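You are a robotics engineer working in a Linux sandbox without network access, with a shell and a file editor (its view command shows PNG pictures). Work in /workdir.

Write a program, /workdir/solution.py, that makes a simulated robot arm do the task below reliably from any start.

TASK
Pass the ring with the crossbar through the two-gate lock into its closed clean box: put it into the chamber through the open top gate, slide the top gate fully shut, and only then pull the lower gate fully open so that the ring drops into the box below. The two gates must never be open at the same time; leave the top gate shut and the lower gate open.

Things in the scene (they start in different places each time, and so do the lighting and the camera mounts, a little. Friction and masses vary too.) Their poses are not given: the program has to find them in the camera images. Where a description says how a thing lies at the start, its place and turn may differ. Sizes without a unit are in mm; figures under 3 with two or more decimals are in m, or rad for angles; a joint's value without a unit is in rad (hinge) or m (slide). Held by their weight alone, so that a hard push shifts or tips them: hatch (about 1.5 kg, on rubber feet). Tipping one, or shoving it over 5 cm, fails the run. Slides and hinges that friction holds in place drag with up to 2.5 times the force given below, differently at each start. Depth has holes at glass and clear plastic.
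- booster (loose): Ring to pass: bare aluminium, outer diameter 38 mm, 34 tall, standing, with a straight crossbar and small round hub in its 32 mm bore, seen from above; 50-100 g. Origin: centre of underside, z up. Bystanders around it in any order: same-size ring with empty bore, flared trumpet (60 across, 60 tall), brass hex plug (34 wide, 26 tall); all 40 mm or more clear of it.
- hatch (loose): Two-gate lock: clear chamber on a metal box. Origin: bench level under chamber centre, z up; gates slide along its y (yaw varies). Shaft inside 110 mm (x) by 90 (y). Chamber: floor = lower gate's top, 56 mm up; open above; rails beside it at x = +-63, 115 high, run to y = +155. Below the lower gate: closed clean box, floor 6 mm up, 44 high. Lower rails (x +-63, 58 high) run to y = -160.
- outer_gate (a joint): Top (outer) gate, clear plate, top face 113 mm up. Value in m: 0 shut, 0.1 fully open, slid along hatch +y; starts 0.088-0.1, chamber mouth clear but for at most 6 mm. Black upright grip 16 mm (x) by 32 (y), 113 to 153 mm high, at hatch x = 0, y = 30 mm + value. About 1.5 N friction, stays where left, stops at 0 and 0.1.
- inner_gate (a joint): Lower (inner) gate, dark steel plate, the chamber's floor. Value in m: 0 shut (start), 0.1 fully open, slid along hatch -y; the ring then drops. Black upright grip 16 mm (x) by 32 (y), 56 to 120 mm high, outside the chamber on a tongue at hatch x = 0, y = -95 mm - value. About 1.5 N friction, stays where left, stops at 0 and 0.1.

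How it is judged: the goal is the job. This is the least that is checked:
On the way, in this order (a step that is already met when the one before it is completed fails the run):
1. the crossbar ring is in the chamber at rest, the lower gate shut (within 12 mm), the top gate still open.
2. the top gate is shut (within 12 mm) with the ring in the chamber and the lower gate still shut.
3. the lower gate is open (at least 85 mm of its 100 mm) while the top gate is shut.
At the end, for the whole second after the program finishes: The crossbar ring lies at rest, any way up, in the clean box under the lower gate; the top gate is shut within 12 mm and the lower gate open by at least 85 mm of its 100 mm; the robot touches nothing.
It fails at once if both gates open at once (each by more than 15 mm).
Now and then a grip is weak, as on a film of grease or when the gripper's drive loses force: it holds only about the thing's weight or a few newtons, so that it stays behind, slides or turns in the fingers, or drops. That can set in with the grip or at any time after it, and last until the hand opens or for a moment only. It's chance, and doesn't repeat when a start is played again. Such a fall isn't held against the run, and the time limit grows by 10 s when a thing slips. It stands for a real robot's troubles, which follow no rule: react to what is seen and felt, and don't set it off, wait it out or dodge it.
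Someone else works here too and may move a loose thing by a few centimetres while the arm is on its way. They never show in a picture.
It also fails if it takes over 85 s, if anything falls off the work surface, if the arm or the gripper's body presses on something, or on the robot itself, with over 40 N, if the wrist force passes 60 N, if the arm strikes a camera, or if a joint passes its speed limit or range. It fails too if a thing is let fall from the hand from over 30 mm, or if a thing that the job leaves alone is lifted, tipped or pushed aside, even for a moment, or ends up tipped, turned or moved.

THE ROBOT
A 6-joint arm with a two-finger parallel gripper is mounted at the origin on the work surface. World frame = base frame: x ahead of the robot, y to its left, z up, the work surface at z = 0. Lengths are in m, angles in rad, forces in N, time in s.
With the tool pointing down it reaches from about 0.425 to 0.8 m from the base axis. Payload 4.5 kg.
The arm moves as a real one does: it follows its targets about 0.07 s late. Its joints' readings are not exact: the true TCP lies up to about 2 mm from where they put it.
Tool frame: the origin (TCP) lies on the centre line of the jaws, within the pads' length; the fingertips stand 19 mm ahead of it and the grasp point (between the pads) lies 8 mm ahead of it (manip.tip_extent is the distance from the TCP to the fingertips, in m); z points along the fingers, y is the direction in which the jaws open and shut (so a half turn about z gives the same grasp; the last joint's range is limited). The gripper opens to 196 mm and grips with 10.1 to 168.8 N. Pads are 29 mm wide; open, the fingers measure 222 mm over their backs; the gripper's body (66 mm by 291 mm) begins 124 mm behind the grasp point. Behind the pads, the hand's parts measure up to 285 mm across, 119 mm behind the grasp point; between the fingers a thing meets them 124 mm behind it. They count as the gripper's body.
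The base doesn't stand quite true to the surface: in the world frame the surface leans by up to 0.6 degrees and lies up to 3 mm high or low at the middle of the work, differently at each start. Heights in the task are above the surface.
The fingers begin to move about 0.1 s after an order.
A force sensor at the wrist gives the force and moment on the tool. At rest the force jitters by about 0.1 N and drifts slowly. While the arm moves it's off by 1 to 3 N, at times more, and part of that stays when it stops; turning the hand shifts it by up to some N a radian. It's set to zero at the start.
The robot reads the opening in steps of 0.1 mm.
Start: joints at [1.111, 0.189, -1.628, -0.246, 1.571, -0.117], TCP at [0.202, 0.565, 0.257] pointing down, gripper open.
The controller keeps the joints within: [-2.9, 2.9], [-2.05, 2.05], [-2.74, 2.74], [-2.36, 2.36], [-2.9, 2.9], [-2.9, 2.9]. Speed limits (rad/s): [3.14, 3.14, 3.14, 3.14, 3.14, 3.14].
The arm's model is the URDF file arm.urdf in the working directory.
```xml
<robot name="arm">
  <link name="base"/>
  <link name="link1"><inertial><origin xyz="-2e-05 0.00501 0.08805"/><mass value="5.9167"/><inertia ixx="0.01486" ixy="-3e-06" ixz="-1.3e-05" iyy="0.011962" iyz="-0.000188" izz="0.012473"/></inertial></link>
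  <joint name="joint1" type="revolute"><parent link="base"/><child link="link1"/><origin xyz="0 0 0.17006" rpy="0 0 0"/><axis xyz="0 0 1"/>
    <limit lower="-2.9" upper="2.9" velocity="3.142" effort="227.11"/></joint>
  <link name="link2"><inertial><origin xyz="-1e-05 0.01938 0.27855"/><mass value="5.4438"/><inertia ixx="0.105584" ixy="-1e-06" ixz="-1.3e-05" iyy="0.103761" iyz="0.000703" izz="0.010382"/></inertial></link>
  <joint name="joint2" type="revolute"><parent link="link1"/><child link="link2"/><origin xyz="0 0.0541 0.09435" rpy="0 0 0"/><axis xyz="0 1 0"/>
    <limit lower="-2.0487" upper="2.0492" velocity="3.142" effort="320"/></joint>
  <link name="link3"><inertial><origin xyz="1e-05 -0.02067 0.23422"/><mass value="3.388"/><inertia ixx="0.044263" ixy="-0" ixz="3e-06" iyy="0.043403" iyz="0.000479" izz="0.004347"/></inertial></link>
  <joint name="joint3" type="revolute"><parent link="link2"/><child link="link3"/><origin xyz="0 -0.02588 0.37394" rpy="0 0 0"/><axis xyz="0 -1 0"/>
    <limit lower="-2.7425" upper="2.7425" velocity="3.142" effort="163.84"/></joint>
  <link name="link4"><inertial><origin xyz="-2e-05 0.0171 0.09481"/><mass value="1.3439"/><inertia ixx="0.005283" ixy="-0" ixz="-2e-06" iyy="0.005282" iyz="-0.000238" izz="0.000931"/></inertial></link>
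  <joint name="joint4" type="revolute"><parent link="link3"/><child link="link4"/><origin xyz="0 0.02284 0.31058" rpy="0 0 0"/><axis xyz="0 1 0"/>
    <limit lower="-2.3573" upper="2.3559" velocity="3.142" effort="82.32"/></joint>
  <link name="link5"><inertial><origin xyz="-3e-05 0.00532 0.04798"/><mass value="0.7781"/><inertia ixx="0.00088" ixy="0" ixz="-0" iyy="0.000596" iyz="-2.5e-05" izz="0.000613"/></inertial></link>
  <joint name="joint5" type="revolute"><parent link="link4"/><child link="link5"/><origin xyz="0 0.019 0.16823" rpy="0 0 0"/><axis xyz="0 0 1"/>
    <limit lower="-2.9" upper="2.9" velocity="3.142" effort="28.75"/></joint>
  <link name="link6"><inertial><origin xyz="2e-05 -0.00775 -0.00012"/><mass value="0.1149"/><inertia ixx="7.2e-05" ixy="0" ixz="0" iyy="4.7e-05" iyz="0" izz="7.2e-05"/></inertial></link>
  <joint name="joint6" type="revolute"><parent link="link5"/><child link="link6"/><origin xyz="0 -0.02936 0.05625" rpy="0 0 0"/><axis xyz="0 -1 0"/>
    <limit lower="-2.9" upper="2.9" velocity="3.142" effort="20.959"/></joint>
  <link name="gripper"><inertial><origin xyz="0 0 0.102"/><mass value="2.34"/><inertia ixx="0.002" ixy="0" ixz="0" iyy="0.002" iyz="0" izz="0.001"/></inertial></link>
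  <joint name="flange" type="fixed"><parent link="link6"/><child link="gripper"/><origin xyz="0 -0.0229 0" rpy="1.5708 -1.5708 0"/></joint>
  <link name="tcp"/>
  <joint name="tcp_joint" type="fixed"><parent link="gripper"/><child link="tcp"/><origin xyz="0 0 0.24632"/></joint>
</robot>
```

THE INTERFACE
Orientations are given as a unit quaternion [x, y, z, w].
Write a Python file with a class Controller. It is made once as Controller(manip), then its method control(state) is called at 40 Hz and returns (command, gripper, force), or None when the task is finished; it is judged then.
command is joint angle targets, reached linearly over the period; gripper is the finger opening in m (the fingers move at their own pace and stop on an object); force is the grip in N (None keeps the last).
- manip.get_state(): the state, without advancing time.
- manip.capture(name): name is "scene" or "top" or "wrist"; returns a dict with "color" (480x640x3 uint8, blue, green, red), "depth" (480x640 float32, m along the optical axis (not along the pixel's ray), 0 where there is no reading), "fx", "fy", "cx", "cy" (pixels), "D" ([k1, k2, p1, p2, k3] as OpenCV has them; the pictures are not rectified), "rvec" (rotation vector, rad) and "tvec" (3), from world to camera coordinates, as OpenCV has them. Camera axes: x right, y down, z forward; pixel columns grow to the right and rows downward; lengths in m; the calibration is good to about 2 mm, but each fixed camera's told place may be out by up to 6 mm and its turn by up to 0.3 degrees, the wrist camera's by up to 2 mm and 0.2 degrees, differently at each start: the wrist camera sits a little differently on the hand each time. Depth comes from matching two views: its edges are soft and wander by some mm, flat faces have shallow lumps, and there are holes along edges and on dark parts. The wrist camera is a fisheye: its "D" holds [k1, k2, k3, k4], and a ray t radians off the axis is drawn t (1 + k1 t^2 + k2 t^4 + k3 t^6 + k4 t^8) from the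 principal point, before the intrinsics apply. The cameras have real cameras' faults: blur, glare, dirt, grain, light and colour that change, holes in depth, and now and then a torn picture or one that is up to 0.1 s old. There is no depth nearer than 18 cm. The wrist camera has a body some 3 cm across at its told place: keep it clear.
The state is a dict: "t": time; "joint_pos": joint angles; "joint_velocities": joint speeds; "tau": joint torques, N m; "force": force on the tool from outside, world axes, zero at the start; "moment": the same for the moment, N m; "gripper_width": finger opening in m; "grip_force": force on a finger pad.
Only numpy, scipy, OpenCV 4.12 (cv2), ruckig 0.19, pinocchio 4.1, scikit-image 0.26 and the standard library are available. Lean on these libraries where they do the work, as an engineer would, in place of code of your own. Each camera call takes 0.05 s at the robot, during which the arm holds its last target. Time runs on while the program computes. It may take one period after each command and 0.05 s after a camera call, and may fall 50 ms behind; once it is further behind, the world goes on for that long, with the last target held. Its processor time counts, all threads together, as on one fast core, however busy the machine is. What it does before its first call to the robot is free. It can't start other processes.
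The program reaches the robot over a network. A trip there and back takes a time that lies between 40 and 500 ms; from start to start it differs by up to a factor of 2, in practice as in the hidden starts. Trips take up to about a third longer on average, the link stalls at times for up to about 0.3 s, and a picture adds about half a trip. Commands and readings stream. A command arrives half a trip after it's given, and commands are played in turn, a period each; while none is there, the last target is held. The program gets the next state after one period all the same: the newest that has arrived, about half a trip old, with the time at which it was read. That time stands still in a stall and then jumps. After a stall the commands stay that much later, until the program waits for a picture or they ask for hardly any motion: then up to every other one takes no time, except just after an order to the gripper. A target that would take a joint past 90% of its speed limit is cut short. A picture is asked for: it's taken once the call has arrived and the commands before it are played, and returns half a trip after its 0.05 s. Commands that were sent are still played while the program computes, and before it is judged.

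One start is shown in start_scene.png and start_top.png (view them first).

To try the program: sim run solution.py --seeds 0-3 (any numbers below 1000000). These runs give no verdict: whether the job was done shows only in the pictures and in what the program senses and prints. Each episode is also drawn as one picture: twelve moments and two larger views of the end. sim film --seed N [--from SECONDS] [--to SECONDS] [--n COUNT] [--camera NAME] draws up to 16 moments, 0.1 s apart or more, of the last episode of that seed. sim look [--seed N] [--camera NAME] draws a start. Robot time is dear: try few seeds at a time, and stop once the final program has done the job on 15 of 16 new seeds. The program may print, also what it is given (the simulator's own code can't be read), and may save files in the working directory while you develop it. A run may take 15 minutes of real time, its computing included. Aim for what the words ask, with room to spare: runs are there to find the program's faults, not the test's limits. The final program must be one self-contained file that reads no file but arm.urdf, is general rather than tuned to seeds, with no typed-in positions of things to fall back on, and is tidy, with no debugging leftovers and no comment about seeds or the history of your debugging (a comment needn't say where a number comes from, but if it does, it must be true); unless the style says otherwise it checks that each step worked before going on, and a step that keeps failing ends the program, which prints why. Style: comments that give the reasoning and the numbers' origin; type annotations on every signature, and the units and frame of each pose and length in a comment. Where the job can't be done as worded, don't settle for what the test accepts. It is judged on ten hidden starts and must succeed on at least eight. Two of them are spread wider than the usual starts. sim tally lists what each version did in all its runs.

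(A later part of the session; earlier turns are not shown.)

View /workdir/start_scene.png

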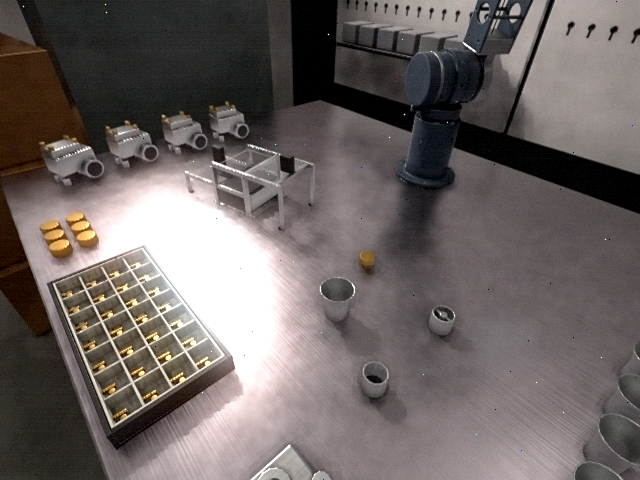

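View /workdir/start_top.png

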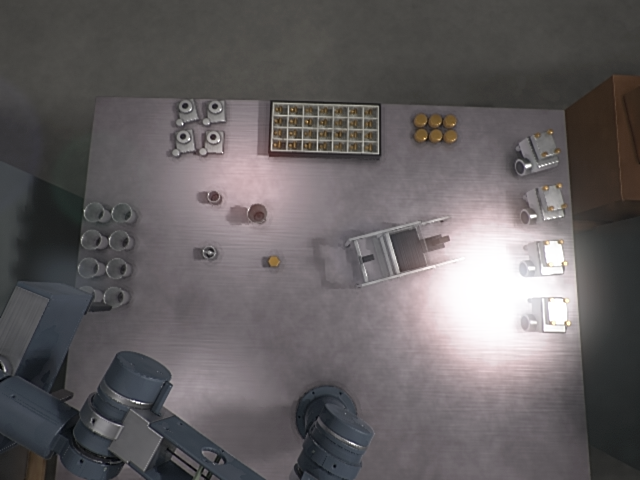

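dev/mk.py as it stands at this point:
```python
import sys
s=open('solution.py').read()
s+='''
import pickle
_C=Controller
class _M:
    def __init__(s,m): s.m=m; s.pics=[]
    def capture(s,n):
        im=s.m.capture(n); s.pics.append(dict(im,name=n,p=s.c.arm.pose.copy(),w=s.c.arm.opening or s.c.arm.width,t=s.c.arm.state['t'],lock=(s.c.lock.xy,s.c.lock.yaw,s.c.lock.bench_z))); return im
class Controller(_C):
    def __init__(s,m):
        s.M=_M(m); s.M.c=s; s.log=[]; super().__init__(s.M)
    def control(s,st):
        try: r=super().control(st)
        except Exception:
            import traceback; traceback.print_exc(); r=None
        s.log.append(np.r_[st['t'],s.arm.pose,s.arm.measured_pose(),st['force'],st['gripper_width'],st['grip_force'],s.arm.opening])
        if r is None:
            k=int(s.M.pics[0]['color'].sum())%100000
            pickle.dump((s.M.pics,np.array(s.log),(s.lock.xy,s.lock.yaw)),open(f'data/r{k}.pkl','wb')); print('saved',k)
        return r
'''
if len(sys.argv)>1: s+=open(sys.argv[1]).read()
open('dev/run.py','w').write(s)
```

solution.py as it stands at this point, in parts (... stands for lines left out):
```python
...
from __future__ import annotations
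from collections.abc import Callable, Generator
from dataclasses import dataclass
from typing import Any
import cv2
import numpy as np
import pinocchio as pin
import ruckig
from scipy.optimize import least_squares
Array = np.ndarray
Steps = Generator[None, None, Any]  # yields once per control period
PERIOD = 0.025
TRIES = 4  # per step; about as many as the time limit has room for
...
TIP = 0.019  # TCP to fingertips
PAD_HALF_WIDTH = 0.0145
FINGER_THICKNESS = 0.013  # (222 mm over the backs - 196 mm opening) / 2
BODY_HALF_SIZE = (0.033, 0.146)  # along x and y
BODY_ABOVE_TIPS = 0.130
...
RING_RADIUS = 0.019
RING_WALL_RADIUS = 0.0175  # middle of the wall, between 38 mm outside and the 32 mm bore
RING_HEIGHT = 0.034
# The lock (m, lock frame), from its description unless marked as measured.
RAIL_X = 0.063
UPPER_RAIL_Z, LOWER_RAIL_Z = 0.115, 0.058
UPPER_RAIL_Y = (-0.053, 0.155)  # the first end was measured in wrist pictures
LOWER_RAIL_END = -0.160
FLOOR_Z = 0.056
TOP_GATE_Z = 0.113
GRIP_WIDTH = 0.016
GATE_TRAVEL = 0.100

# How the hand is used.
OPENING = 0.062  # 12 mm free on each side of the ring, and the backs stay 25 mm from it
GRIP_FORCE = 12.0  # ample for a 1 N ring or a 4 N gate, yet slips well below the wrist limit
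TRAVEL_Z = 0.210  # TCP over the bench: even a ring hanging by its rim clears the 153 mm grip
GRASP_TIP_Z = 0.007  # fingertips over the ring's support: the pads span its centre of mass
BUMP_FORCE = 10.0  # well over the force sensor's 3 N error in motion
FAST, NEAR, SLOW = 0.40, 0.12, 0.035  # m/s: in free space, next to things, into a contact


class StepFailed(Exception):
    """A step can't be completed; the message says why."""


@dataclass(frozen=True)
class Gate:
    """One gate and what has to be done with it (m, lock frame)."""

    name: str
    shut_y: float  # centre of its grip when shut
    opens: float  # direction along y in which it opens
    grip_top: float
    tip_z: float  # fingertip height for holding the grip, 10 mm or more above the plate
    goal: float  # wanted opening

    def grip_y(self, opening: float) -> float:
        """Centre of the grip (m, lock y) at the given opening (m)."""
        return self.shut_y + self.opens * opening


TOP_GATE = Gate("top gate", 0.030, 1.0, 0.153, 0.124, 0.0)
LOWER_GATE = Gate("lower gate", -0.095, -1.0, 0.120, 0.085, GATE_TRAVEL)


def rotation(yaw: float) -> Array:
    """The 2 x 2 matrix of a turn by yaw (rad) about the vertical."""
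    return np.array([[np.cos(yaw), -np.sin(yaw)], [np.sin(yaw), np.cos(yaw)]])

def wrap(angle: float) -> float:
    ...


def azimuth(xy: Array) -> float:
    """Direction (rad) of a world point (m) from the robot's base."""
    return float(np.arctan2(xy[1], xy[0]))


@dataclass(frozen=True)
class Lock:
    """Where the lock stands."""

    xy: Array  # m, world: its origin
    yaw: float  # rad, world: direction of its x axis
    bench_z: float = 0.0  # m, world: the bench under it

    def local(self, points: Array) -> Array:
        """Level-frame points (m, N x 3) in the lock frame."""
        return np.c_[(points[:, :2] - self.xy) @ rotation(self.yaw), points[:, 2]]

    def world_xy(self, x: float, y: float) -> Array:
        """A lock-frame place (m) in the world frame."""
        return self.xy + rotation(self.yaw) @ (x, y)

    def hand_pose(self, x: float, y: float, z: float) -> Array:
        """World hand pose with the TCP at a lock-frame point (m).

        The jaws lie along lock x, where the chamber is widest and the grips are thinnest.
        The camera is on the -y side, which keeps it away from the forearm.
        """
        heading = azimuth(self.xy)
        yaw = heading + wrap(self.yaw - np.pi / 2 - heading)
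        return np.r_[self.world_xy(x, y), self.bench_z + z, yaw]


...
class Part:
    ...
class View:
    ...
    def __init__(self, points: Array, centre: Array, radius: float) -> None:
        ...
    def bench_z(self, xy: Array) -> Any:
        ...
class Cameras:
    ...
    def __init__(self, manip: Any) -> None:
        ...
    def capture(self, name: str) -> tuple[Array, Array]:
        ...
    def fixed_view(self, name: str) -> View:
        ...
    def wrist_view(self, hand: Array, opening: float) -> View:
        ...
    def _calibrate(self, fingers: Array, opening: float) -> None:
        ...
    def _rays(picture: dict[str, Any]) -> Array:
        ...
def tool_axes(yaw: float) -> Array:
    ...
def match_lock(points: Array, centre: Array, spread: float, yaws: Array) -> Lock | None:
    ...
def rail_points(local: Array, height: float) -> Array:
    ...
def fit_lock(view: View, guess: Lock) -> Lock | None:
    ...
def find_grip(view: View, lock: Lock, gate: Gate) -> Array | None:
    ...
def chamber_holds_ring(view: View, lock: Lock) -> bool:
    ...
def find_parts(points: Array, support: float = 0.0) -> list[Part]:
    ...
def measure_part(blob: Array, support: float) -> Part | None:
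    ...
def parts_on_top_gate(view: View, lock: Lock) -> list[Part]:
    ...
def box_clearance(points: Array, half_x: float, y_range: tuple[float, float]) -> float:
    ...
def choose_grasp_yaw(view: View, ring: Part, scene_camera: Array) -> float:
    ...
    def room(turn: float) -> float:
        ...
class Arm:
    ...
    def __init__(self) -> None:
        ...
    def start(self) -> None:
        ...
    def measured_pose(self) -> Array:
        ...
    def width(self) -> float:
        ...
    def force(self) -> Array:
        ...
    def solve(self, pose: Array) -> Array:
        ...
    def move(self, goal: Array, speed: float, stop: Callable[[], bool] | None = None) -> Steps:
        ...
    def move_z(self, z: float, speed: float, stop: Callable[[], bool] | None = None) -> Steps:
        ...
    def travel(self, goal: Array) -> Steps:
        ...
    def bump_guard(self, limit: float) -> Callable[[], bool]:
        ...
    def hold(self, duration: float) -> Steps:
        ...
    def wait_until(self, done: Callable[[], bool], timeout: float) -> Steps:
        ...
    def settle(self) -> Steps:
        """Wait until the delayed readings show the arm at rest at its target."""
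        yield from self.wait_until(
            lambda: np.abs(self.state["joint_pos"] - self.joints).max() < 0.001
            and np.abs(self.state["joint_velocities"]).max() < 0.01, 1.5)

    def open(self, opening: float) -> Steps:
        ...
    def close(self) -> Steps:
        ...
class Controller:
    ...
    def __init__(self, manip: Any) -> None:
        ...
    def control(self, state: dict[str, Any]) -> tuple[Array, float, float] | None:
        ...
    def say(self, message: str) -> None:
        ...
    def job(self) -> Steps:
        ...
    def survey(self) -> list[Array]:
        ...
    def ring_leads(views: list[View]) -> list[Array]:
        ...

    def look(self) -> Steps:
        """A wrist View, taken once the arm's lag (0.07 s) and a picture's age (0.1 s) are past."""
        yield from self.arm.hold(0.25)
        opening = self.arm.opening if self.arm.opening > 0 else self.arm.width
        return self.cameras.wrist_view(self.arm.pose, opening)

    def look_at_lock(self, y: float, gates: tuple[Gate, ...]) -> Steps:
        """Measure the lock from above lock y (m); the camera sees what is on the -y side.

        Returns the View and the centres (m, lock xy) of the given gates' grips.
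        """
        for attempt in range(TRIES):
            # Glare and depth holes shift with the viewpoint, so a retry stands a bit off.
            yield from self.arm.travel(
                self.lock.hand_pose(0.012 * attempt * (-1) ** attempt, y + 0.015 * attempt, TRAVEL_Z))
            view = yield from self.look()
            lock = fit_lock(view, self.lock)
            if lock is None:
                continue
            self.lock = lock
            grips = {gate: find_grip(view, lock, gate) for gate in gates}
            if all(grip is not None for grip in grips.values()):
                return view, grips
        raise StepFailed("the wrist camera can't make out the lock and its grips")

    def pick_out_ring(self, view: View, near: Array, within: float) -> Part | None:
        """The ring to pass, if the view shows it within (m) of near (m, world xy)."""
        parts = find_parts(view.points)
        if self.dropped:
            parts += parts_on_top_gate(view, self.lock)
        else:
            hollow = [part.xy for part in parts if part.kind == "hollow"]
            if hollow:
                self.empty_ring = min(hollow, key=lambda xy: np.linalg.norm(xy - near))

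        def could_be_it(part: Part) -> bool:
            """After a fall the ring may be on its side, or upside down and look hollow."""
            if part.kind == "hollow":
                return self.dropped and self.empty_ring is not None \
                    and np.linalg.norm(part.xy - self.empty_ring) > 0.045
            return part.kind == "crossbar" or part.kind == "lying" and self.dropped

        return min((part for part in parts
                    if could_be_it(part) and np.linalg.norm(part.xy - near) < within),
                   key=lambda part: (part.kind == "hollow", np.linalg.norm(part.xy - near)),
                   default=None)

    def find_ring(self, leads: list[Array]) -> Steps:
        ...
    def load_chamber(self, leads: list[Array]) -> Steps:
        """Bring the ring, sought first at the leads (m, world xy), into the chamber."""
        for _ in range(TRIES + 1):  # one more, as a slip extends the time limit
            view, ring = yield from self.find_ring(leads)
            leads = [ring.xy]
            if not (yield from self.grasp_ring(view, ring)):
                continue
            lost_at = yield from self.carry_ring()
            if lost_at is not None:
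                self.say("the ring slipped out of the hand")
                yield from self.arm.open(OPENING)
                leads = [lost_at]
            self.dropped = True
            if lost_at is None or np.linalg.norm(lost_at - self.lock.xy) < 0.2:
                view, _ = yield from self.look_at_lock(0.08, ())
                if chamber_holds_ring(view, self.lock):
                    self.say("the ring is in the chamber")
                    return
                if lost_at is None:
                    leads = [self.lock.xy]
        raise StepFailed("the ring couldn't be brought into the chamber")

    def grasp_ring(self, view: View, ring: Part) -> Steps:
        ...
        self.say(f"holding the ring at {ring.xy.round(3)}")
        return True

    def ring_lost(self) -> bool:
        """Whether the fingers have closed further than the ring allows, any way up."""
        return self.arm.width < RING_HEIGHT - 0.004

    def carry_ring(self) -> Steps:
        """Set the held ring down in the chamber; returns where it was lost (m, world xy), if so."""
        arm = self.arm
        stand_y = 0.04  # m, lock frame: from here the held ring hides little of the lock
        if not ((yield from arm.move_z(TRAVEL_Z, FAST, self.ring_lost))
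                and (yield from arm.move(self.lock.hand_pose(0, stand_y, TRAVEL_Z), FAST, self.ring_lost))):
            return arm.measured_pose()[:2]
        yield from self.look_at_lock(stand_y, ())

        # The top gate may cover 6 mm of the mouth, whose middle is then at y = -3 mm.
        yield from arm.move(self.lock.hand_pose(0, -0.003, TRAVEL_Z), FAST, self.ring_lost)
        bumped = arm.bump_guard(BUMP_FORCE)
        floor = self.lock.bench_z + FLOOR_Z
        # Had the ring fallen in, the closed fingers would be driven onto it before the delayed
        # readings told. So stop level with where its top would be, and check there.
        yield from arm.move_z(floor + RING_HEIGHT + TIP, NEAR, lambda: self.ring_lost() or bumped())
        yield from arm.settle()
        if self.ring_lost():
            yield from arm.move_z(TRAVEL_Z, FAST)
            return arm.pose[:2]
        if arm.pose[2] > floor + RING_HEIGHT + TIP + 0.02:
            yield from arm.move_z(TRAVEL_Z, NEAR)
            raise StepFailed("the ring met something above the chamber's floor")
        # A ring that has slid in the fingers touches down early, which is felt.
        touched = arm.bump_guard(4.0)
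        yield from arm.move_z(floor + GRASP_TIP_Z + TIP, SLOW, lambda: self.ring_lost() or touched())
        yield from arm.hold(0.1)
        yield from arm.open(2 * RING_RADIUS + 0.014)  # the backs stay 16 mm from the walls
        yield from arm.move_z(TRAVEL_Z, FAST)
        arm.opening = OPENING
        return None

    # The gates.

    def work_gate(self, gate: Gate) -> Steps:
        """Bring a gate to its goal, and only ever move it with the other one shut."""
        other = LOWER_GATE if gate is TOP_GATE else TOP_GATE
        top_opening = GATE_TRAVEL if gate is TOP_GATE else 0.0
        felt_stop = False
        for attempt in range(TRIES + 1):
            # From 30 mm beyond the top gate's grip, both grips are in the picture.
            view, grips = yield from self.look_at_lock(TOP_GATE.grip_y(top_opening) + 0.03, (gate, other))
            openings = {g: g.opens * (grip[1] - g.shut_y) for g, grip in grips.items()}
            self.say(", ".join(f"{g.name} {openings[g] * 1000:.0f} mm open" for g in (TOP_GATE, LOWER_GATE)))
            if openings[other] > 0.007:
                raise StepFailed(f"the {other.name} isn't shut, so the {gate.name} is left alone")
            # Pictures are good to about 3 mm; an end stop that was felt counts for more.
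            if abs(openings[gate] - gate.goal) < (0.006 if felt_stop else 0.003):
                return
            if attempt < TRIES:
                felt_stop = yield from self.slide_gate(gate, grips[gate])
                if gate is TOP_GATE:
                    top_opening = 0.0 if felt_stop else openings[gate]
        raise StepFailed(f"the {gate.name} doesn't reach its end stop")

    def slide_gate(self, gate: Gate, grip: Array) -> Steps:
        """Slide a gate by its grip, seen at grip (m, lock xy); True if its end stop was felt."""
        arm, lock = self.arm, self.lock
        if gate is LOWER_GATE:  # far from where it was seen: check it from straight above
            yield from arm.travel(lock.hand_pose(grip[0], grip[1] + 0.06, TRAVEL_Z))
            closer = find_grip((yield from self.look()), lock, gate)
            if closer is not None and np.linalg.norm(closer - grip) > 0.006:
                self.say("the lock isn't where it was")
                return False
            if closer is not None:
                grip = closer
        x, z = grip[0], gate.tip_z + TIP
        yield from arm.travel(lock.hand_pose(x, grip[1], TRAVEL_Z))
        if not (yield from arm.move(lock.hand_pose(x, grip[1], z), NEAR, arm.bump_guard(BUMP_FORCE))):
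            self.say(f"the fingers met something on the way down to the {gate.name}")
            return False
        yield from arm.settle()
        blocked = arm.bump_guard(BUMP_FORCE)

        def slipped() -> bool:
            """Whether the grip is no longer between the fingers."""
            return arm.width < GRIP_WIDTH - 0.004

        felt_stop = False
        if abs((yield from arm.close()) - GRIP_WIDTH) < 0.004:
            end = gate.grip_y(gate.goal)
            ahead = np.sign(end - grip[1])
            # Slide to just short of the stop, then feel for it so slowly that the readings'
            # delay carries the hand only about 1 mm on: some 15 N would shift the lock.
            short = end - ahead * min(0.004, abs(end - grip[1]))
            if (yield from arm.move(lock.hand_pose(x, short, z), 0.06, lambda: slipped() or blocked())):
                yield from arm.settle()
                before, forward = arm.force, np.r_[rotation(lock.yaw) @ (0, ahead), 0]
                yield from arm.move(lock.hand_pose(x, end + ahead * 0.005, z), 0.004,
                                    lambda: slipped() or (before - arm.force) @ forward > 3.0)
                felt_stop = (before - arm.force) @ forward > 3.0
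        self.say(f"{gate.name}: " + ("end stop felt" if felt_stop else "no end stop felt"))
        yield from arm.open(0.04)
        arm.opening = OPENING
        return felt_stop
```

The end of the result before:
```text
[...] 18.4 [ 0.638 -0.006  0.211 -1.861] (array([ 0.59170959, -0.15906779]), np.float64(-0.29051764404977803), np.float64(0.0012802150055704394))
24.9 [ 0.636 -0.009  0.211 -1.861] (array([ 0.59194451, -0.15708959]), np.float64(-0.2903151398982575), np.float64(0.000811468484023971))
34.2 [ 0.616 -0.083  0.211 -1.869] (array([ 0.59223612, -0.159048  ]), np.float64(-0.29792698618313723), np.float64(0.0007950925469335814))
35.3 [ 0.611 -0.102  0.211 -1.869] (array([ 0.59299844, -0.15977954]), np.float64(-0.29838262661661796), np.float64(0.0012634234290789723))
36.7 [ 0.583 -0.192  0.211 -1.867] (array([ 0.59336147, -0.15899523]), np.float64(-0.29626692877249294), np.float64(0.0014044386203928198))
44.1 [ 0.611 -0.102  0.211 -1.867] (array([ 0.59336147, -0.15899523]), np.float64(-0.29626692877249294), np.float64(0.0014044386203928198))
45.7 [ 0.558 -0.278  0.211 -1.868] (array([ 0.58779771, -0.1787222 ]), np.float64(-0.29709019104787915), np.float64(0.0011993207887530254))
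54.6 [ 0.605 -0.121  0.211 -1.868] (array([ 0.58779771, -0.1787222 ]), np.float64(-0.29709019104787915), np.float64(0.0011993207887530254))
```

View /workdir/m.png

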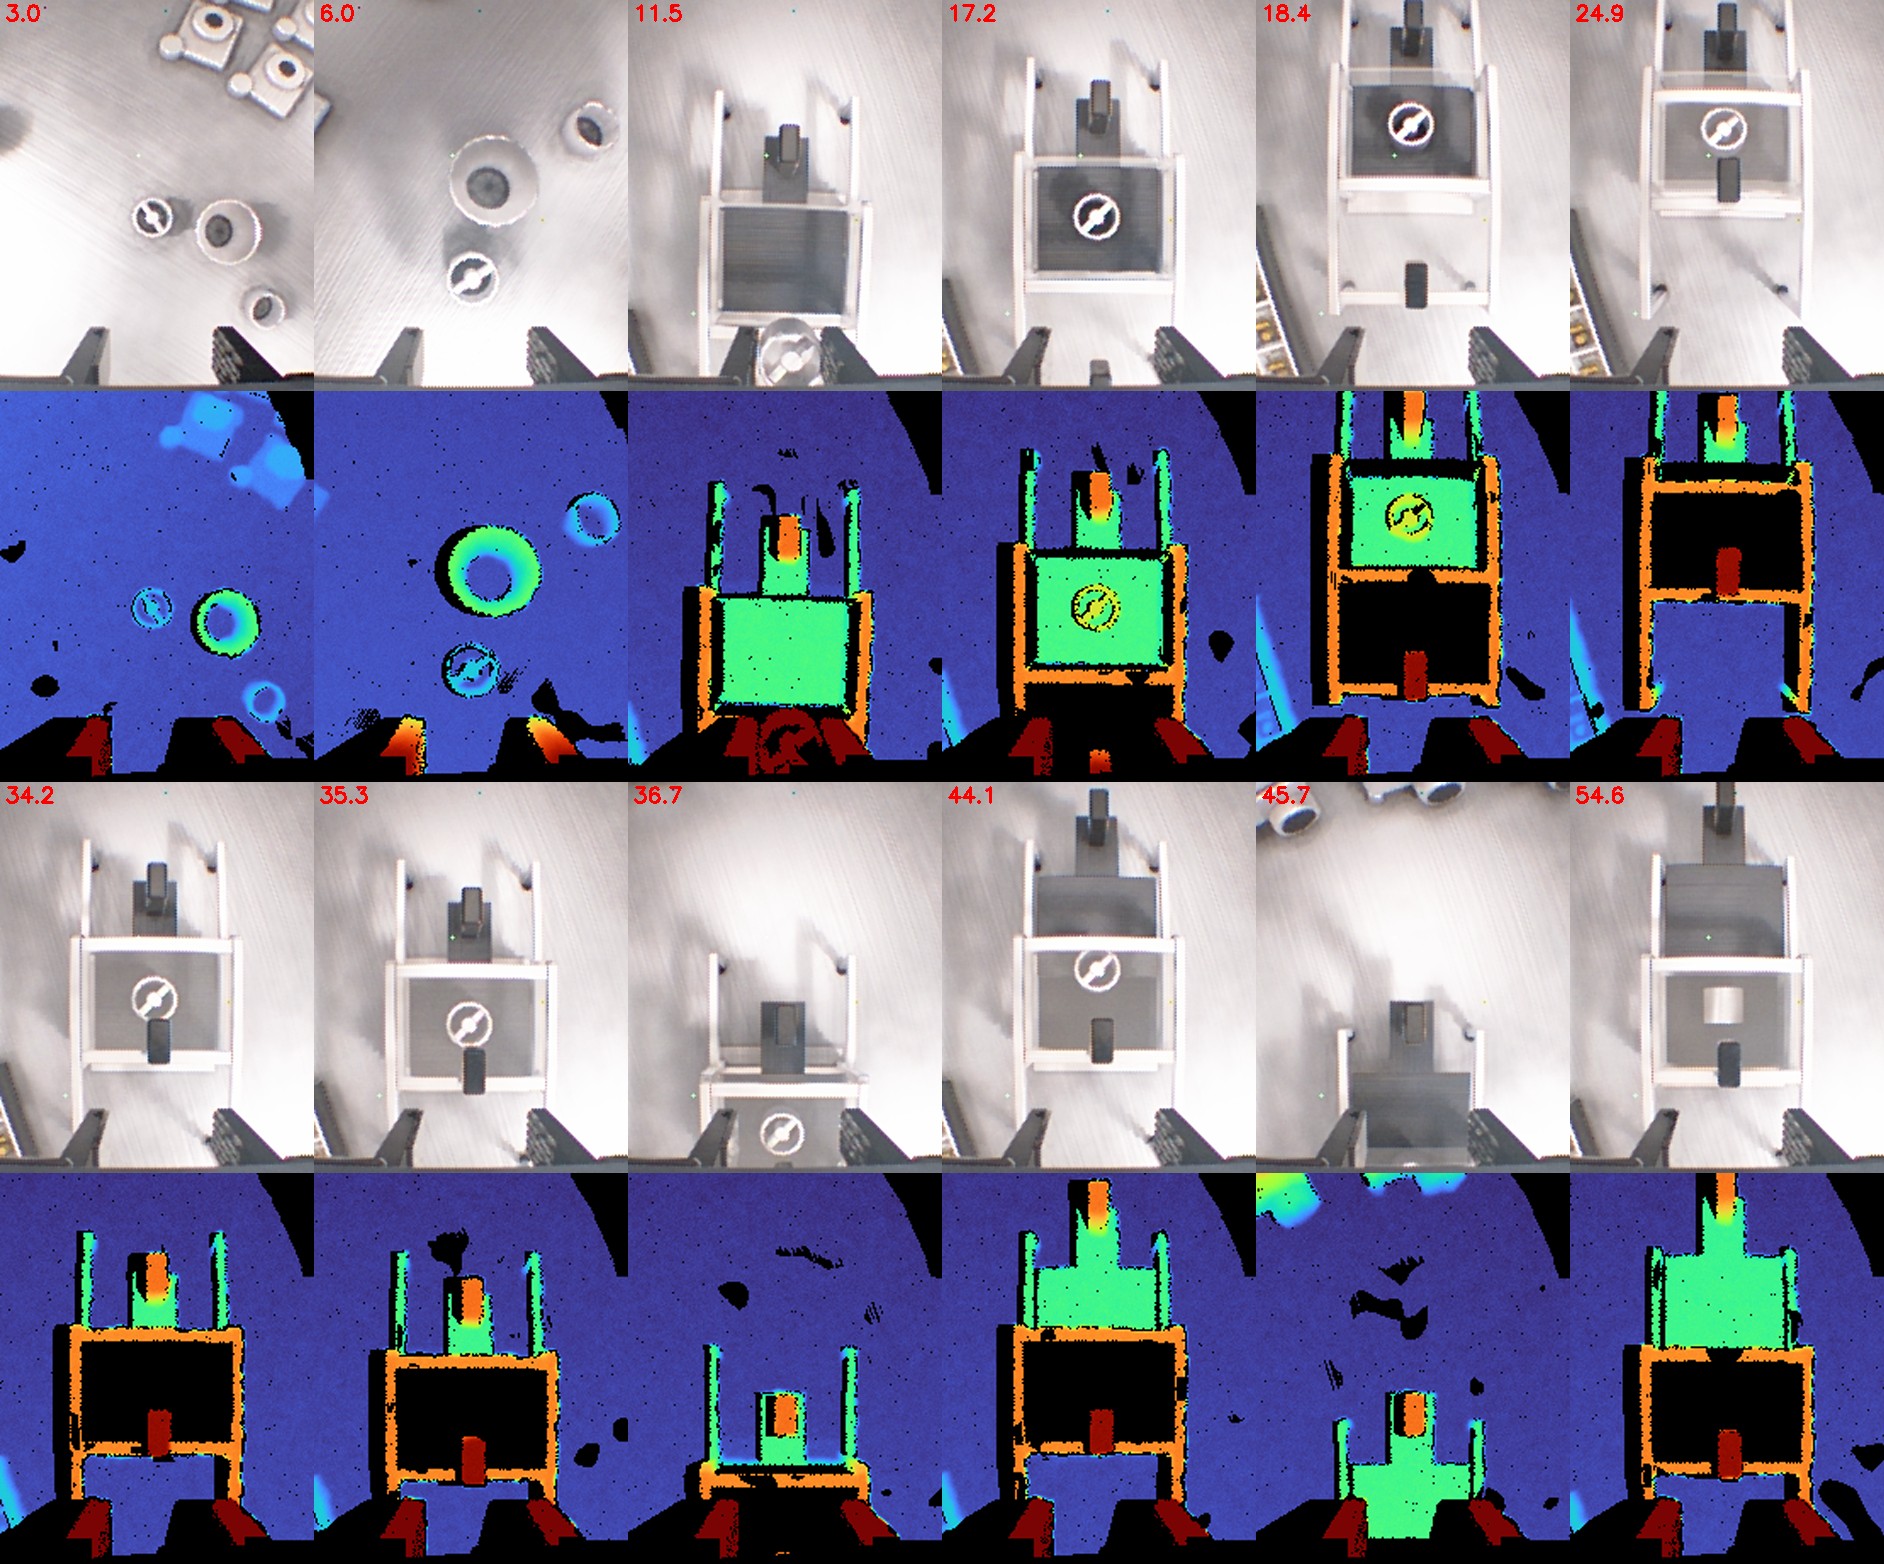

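```bash
cd /workdir; python3 - <<'E'
s=open('solution.py').read()
def r(a,b):
    global s
    assert s.count(a)==1,a
    s=s.replace(a,b)
def between(a,b,new):
    global s
    i=s.index(a);j=s.index(b,i) if b else len(s)
    s=s[:i]+new+s[j:]
r("GRIP_WIDTH = 0.016\n","GRIP_LENGTH = 0.032  # along y\n")
r("# ample for a 1 N ring or a 4 N gate, yet","# ample for a 1 N ring, yet it")
r("BUMP_FORCE =","GRIP_SLACK = 0.0065  # centres a 13 mm finger in the 26 mm behind the shut lower gate's grip\nBUMP_FORCE =")
r("""    tip_z: float  # fingertip height for holding the grip, 10 mm or more above the plate
""","""    view_y: float  # from above here its whole travel and the other grip are in the picture
""")
r("0.153, 0.124, 0.0)","0.153, 0.060, 0.0)");r("0.120, 0.085, GATE","0.120, -0.085, GATE")
between("    def hand_pose(","\n\n@dataclass(frozen=True)\nclass Part",'''    def hand_pose(self, x: float, y: float, z: float, turn: float = 0.0) -> Array:
        """World hand pose with the TCP at a lock-frame point (m), tool x at turn (rad) from lock x."""
        heading = azimuth(self.xy)
        return np.r_[self.world_xy(x, y), self.bench_z + z, heading + wrap(self.yaw + turn - heading)]
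''')
r("FAST, NEAR, SLOW","""# In the chamber the jaws lie along its wider side, lock x. Of the two ways round, this turn
# (rad, tool x from lock x) keeps the wrist camera away from the forearm.
CHAMBER_TURN = -np.pi / 2
FAST, NEAR, SLOW""")
r("np.abs(self.state[\"joint_pos\"] - self.joints).max() < 0.001","np.abs(self.state[\"joint_pos\"] - self.joints).max() < 0.003")
between("    def look_at_lock(","    def pick_out_ring",'''    def look_at_lock(self, x: float, y: float, turn: float, gates: tuple[Gate, ...] = ()) -> Steps:
        """Measure the lock with the TCP above (x, y) (m, lock frame), at a turn (rad) to it.

        Returns the View and the centres (m, lock xy) of the given gates' grips.
        """
        for attempt in range(TRIES):
            # Glare and depth holes shift with the viewpoint, so a retry stands a bit off.
            aside = 0.015 * attempt * (-1) ** attempt
            yield from self.arm.travel(self.lock.hand_pose(x, y + aside, TRAVEL_Z + 0.01 * attempt, turn))
            view = yield from self.look()
            lock = fit_lock(view, self.lock)
            if lock is None:
                continue
            self.lock = lock
            grips = {gate: find_grip(view, lock, gate) for gate in gates}
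            if all(grip is not None for grip in grips.values()):
                return view, grips
        raise StepFailed("the wrist camera can't make out the lock and its grips")

''')
r("self.look_at_lock(0.08, ())","self.look_at_lock(VIEW_X, TOP_GATE.view_y, 0.0)")
r("CHAMBER_TURN = -np.pi / 2\n","CHAMBER_TURN = -np.pi / 2\nVIEW_X = -0.075  # lock x of the TCP that puts the wrist camera over the lock's centre line\n")
between("    def carry_ring(",None,'''    def carry_ring(self) -> Steps:
        """Set the held ring down in the chamber; returns where it was lost (m, world xy), if so."""
        arm = self.arm
        stand_y = 0.04  # m, lock frame: from here the held ring hides little of the lock
        stand = self.lock.hand_pose(0, stand_y, TRAVEL_Z, CHAMBER_TURN)
        for _ in range(TRIES):
            yield from arm.move_z(TRAVEL_Z, FAST, self.ring_lost)
            if not self.ring_lost():
                yield from arm.move(stand, FAST, self.ring_lost)
            if self.ring_lost():
                return arm.measured_pose()[:2]
            yield from self.look_at_lock(0, stand_y, CHAMBER_TURN)
            if (yield from self.lower_ring()):
                yield from arm.open(2 * RING_RADIUS + 0.014)  # the backs stay 16 mm from the walls
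                yield from arm.move_z(TRAVEL_Z, FAST)
                arm.opening = OPENING
                return None
            if self.ring_lost():
                yield from arm.move_z(TRAVEL_Z, FAST)
                return arm.pose[:2]
            self.say("the ring met something above the chamber's floor")
        raise StepFailed("the way into the chamber stays blocked")

    def lower_ring(self) -> Steps:
        """Lower the held ring to the chamber's floor; False if it was lost or blocked."""
        arm = self.arm
        # The top gate may cover 6 mm of the mouth, whose middle is then at y = -3 mm.
        yield from arm.move(self.lock.hand_pose(0, -0.003, TRAVEL_Z, CHAMBER_TURN), FAST, self.ring_lost)
        bumped = arm.bump_guard(BUMP_FORCE)
        floor = self.lock.bench_z + FLOOR_Z
        # Had the ring fallen in, the closed fingers would be driven onto it before the delayed
        # readings told. So stop with the fingertips where its top would be, and check there.
        check_z = floor + RING_HEIGHT + TIP
        yield from arm.move_z(check_z, NEAR, lambda: self.ring_lost() or bumped())
        yield from arm.settle()
        if self.ring_lost() or arm.pose[2] > check_z + 0.005:
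            return False
        # A ring that has slid in the fingers touches down early, which is felt.
        touched = arm.bump_guard(4.0)
        yield from arm.move_z(floor + GRASP_TIP_Z + TIP, SLOW, lambda: self.ring_lost() or touched())
        yield from arm.hold(0.1)
        return not self.ring_lost()

    # The gates.

    def work_gate(self, gate: Gate) -> Steps:
        """Bring a gate to its goal, and only ever move it with the other one seen shut."""
        other = LOWER_GATE if gate is TOP_GATE else TOP_GATE
        felt_stop = False
        for attempt in range(TRIES + 1):
            _, grips = yield from self.look_at_lock(VIEW_X, gate.view_y, 0.0, (TOP_GATE, LOWER_GATE))
            openings = {g: g.opens * (grip[1] - g.shut_y) for g, grip in grips.items()}
            self.say(", ".join(f"{g.name} {value * 1000:.0f} mm open" for g, value in openings.items()))
            if openings[other] > 0.008:
                raise StepFailed(f"the {other.name} isn't shut, so the {gate.name} is left alone")
            # Pictures are good to about 3 mm; an end stop that was felt counts for more.
            if abs(openings[gate] - gate.goal) < (0.006 if felt_stop else 0.002):
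                return
            if attempt < TRIES:
                felt_stop = yield from self.slide_gate(gate, grips[gate])
        raise StepFailed(f"the {gate.name} doesn't reach its end stop")

    def slide_gate(self, gate: Gate, grip: Array) -> Steps:
        """Slide a gate by its grip, seen at grip (m, lock xy); True if its end stop was felt.

        The fingers straddle the grip along the slide and one of them drives it. Clamping it
        would tie the lock to the stiff arm: a path error under 1 mm then takes the weight off
        its feet, and the lock slides instead of the gate.
        """
        arm, lock = self.arm, self.lock
        x, z = grip[0], gate.grip_top - 0.024 + TIP  # the pads overlap the grip by 24 mm
        end = gate.grip_y(gate.goal)
        ahead = gate.opens if gate.goal > 0 else -gate.opens
        arm.opening = GRIP_LENGTH + 2 * GRIP_SLACK
        yield from arm.travel(lock.hand_pose(x, grip[1], TRAVEL_Z))
        yield from arm.open(arm.opening)
        felt_stop = False
        if (yield from arm.move(lock.hand_pose(x, grip[1], z), NEAR, arm.bump_guard(BUMP_FORCE))):
            yield from arm.settle()
            free, forward = arm.force, np.r_[rotation(lock.yaw) @ (0, ahead), 0]

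            def resistance() -> float:
                """The force (N) against the slide."""
                return float((free - arm.force) @ forward)

            def drive(to: float, speed: float, limit: float) -> Steps:
                """Drive the grip to lock y = to (m) at speed (m/s); False if limit (N) is passed."""
                return (yield from arm.move(lock.hand_pose(x, to + ahead * GRIP_SLACK, z), speed,
                                            lambda: resistance() > limit))

            # Slide to just short of the stop, then feel for it so slowly that the readings'
            # delay carries the hand less than 2 mm on. The gate drags with 4 N at most.
            if (yield from drive(end - ahead * 0.004, 0.06, BUMP_FORCE)):
                yield from arm.settle()
                felt_stop = not (yield from drive(end + ahead * 0.007, 0.004, max(resistance() + 2.5, 5.5)))
            # Come off the grip before rising, so as not to lift the lock by friction.
            yield from arm.move(arm.pose - np.r_[forward * GRIP_SLACK, 0], NEAR)
        self.say(f"{gate.name}: " + ("end stop felt" if felt_stop else "no end stop felt"))
        yield from arm.move_z(TRAVEL_Z, FAST)
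        arm.opening = OPENING
        return felt_stop
''')
open('solution.py','w').write(s)
E
python3 dev/mk.py; sim run dev/run.py --seeds 2-3
```

```text
seed 2: ran (49.8 s, 0.75 s of it while the program computed)
  peaks (forces smoothed over 0.04 s; joint_speed as a share of its limit): {'wrist_N': 5.65, 'joint_speed': 0.44}; upsets: ['booster was moved 19 mm at 4.1 s']
  printed:
      5.5 s  the ring isn't where it was
     12.6 s  holding the ring at [0.533 0.086]
     21.8 s  the ring is in the chamber
     22.6 s  top gate 90 mm open, lower gate 1 mm open
     29.7 s  top gate: no end stop felt
     31.3 s  top gate -2 mm open, lower gate 1 mm open
     36.3 s  top gate: end stop felt
     37.9 s  top gate -2 mm open, lower gate -1 mm open
     39.4 s  top gate -3 mm open, lower gate 1 mm open
     46.3 s  lower gate: end stop felt
     48.1 s  top gate -3 mm open, lower gate 99 mm open
     48.1 s  done: top gate shut, lower gate open
    saved 84157
seed 3: ran (38.43 s, 0.7 s of it while the program computed)
  peaks (forces smoothed over 0.04 s; joint_speed as a share of its limit): {'wrist_N': 8.32, 'joint_speed': 0.53}; upsets: ['booster was moved 25 mm at 2.2 s']
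  printed:
      7.8 s  holding the ring at [0.48  0.282]
     16.9 s  the ring is in the chamber
     17.8 s  top gate 85 mm open, lower gate 1 mm open
     24.8 s  top gate: end stop felt
     26.4 s  top gate -3 mm open, lower gate 1 mm open
     27.9 s  top gate -2 mm open, lower gate 1 mm open
     34.9 s  lower gate: end stop felt
     36.7 s  top gate -2 mm open, lower gate 99 mm open
     36.7 s  done: top gate shut, lower gate open
    saved 96829
seed 2 drawn, picture: /workdir/pics/film_9_2.png
seed 3 drawn, picture: /workdir/pics/film_9_3.png
2 run
```

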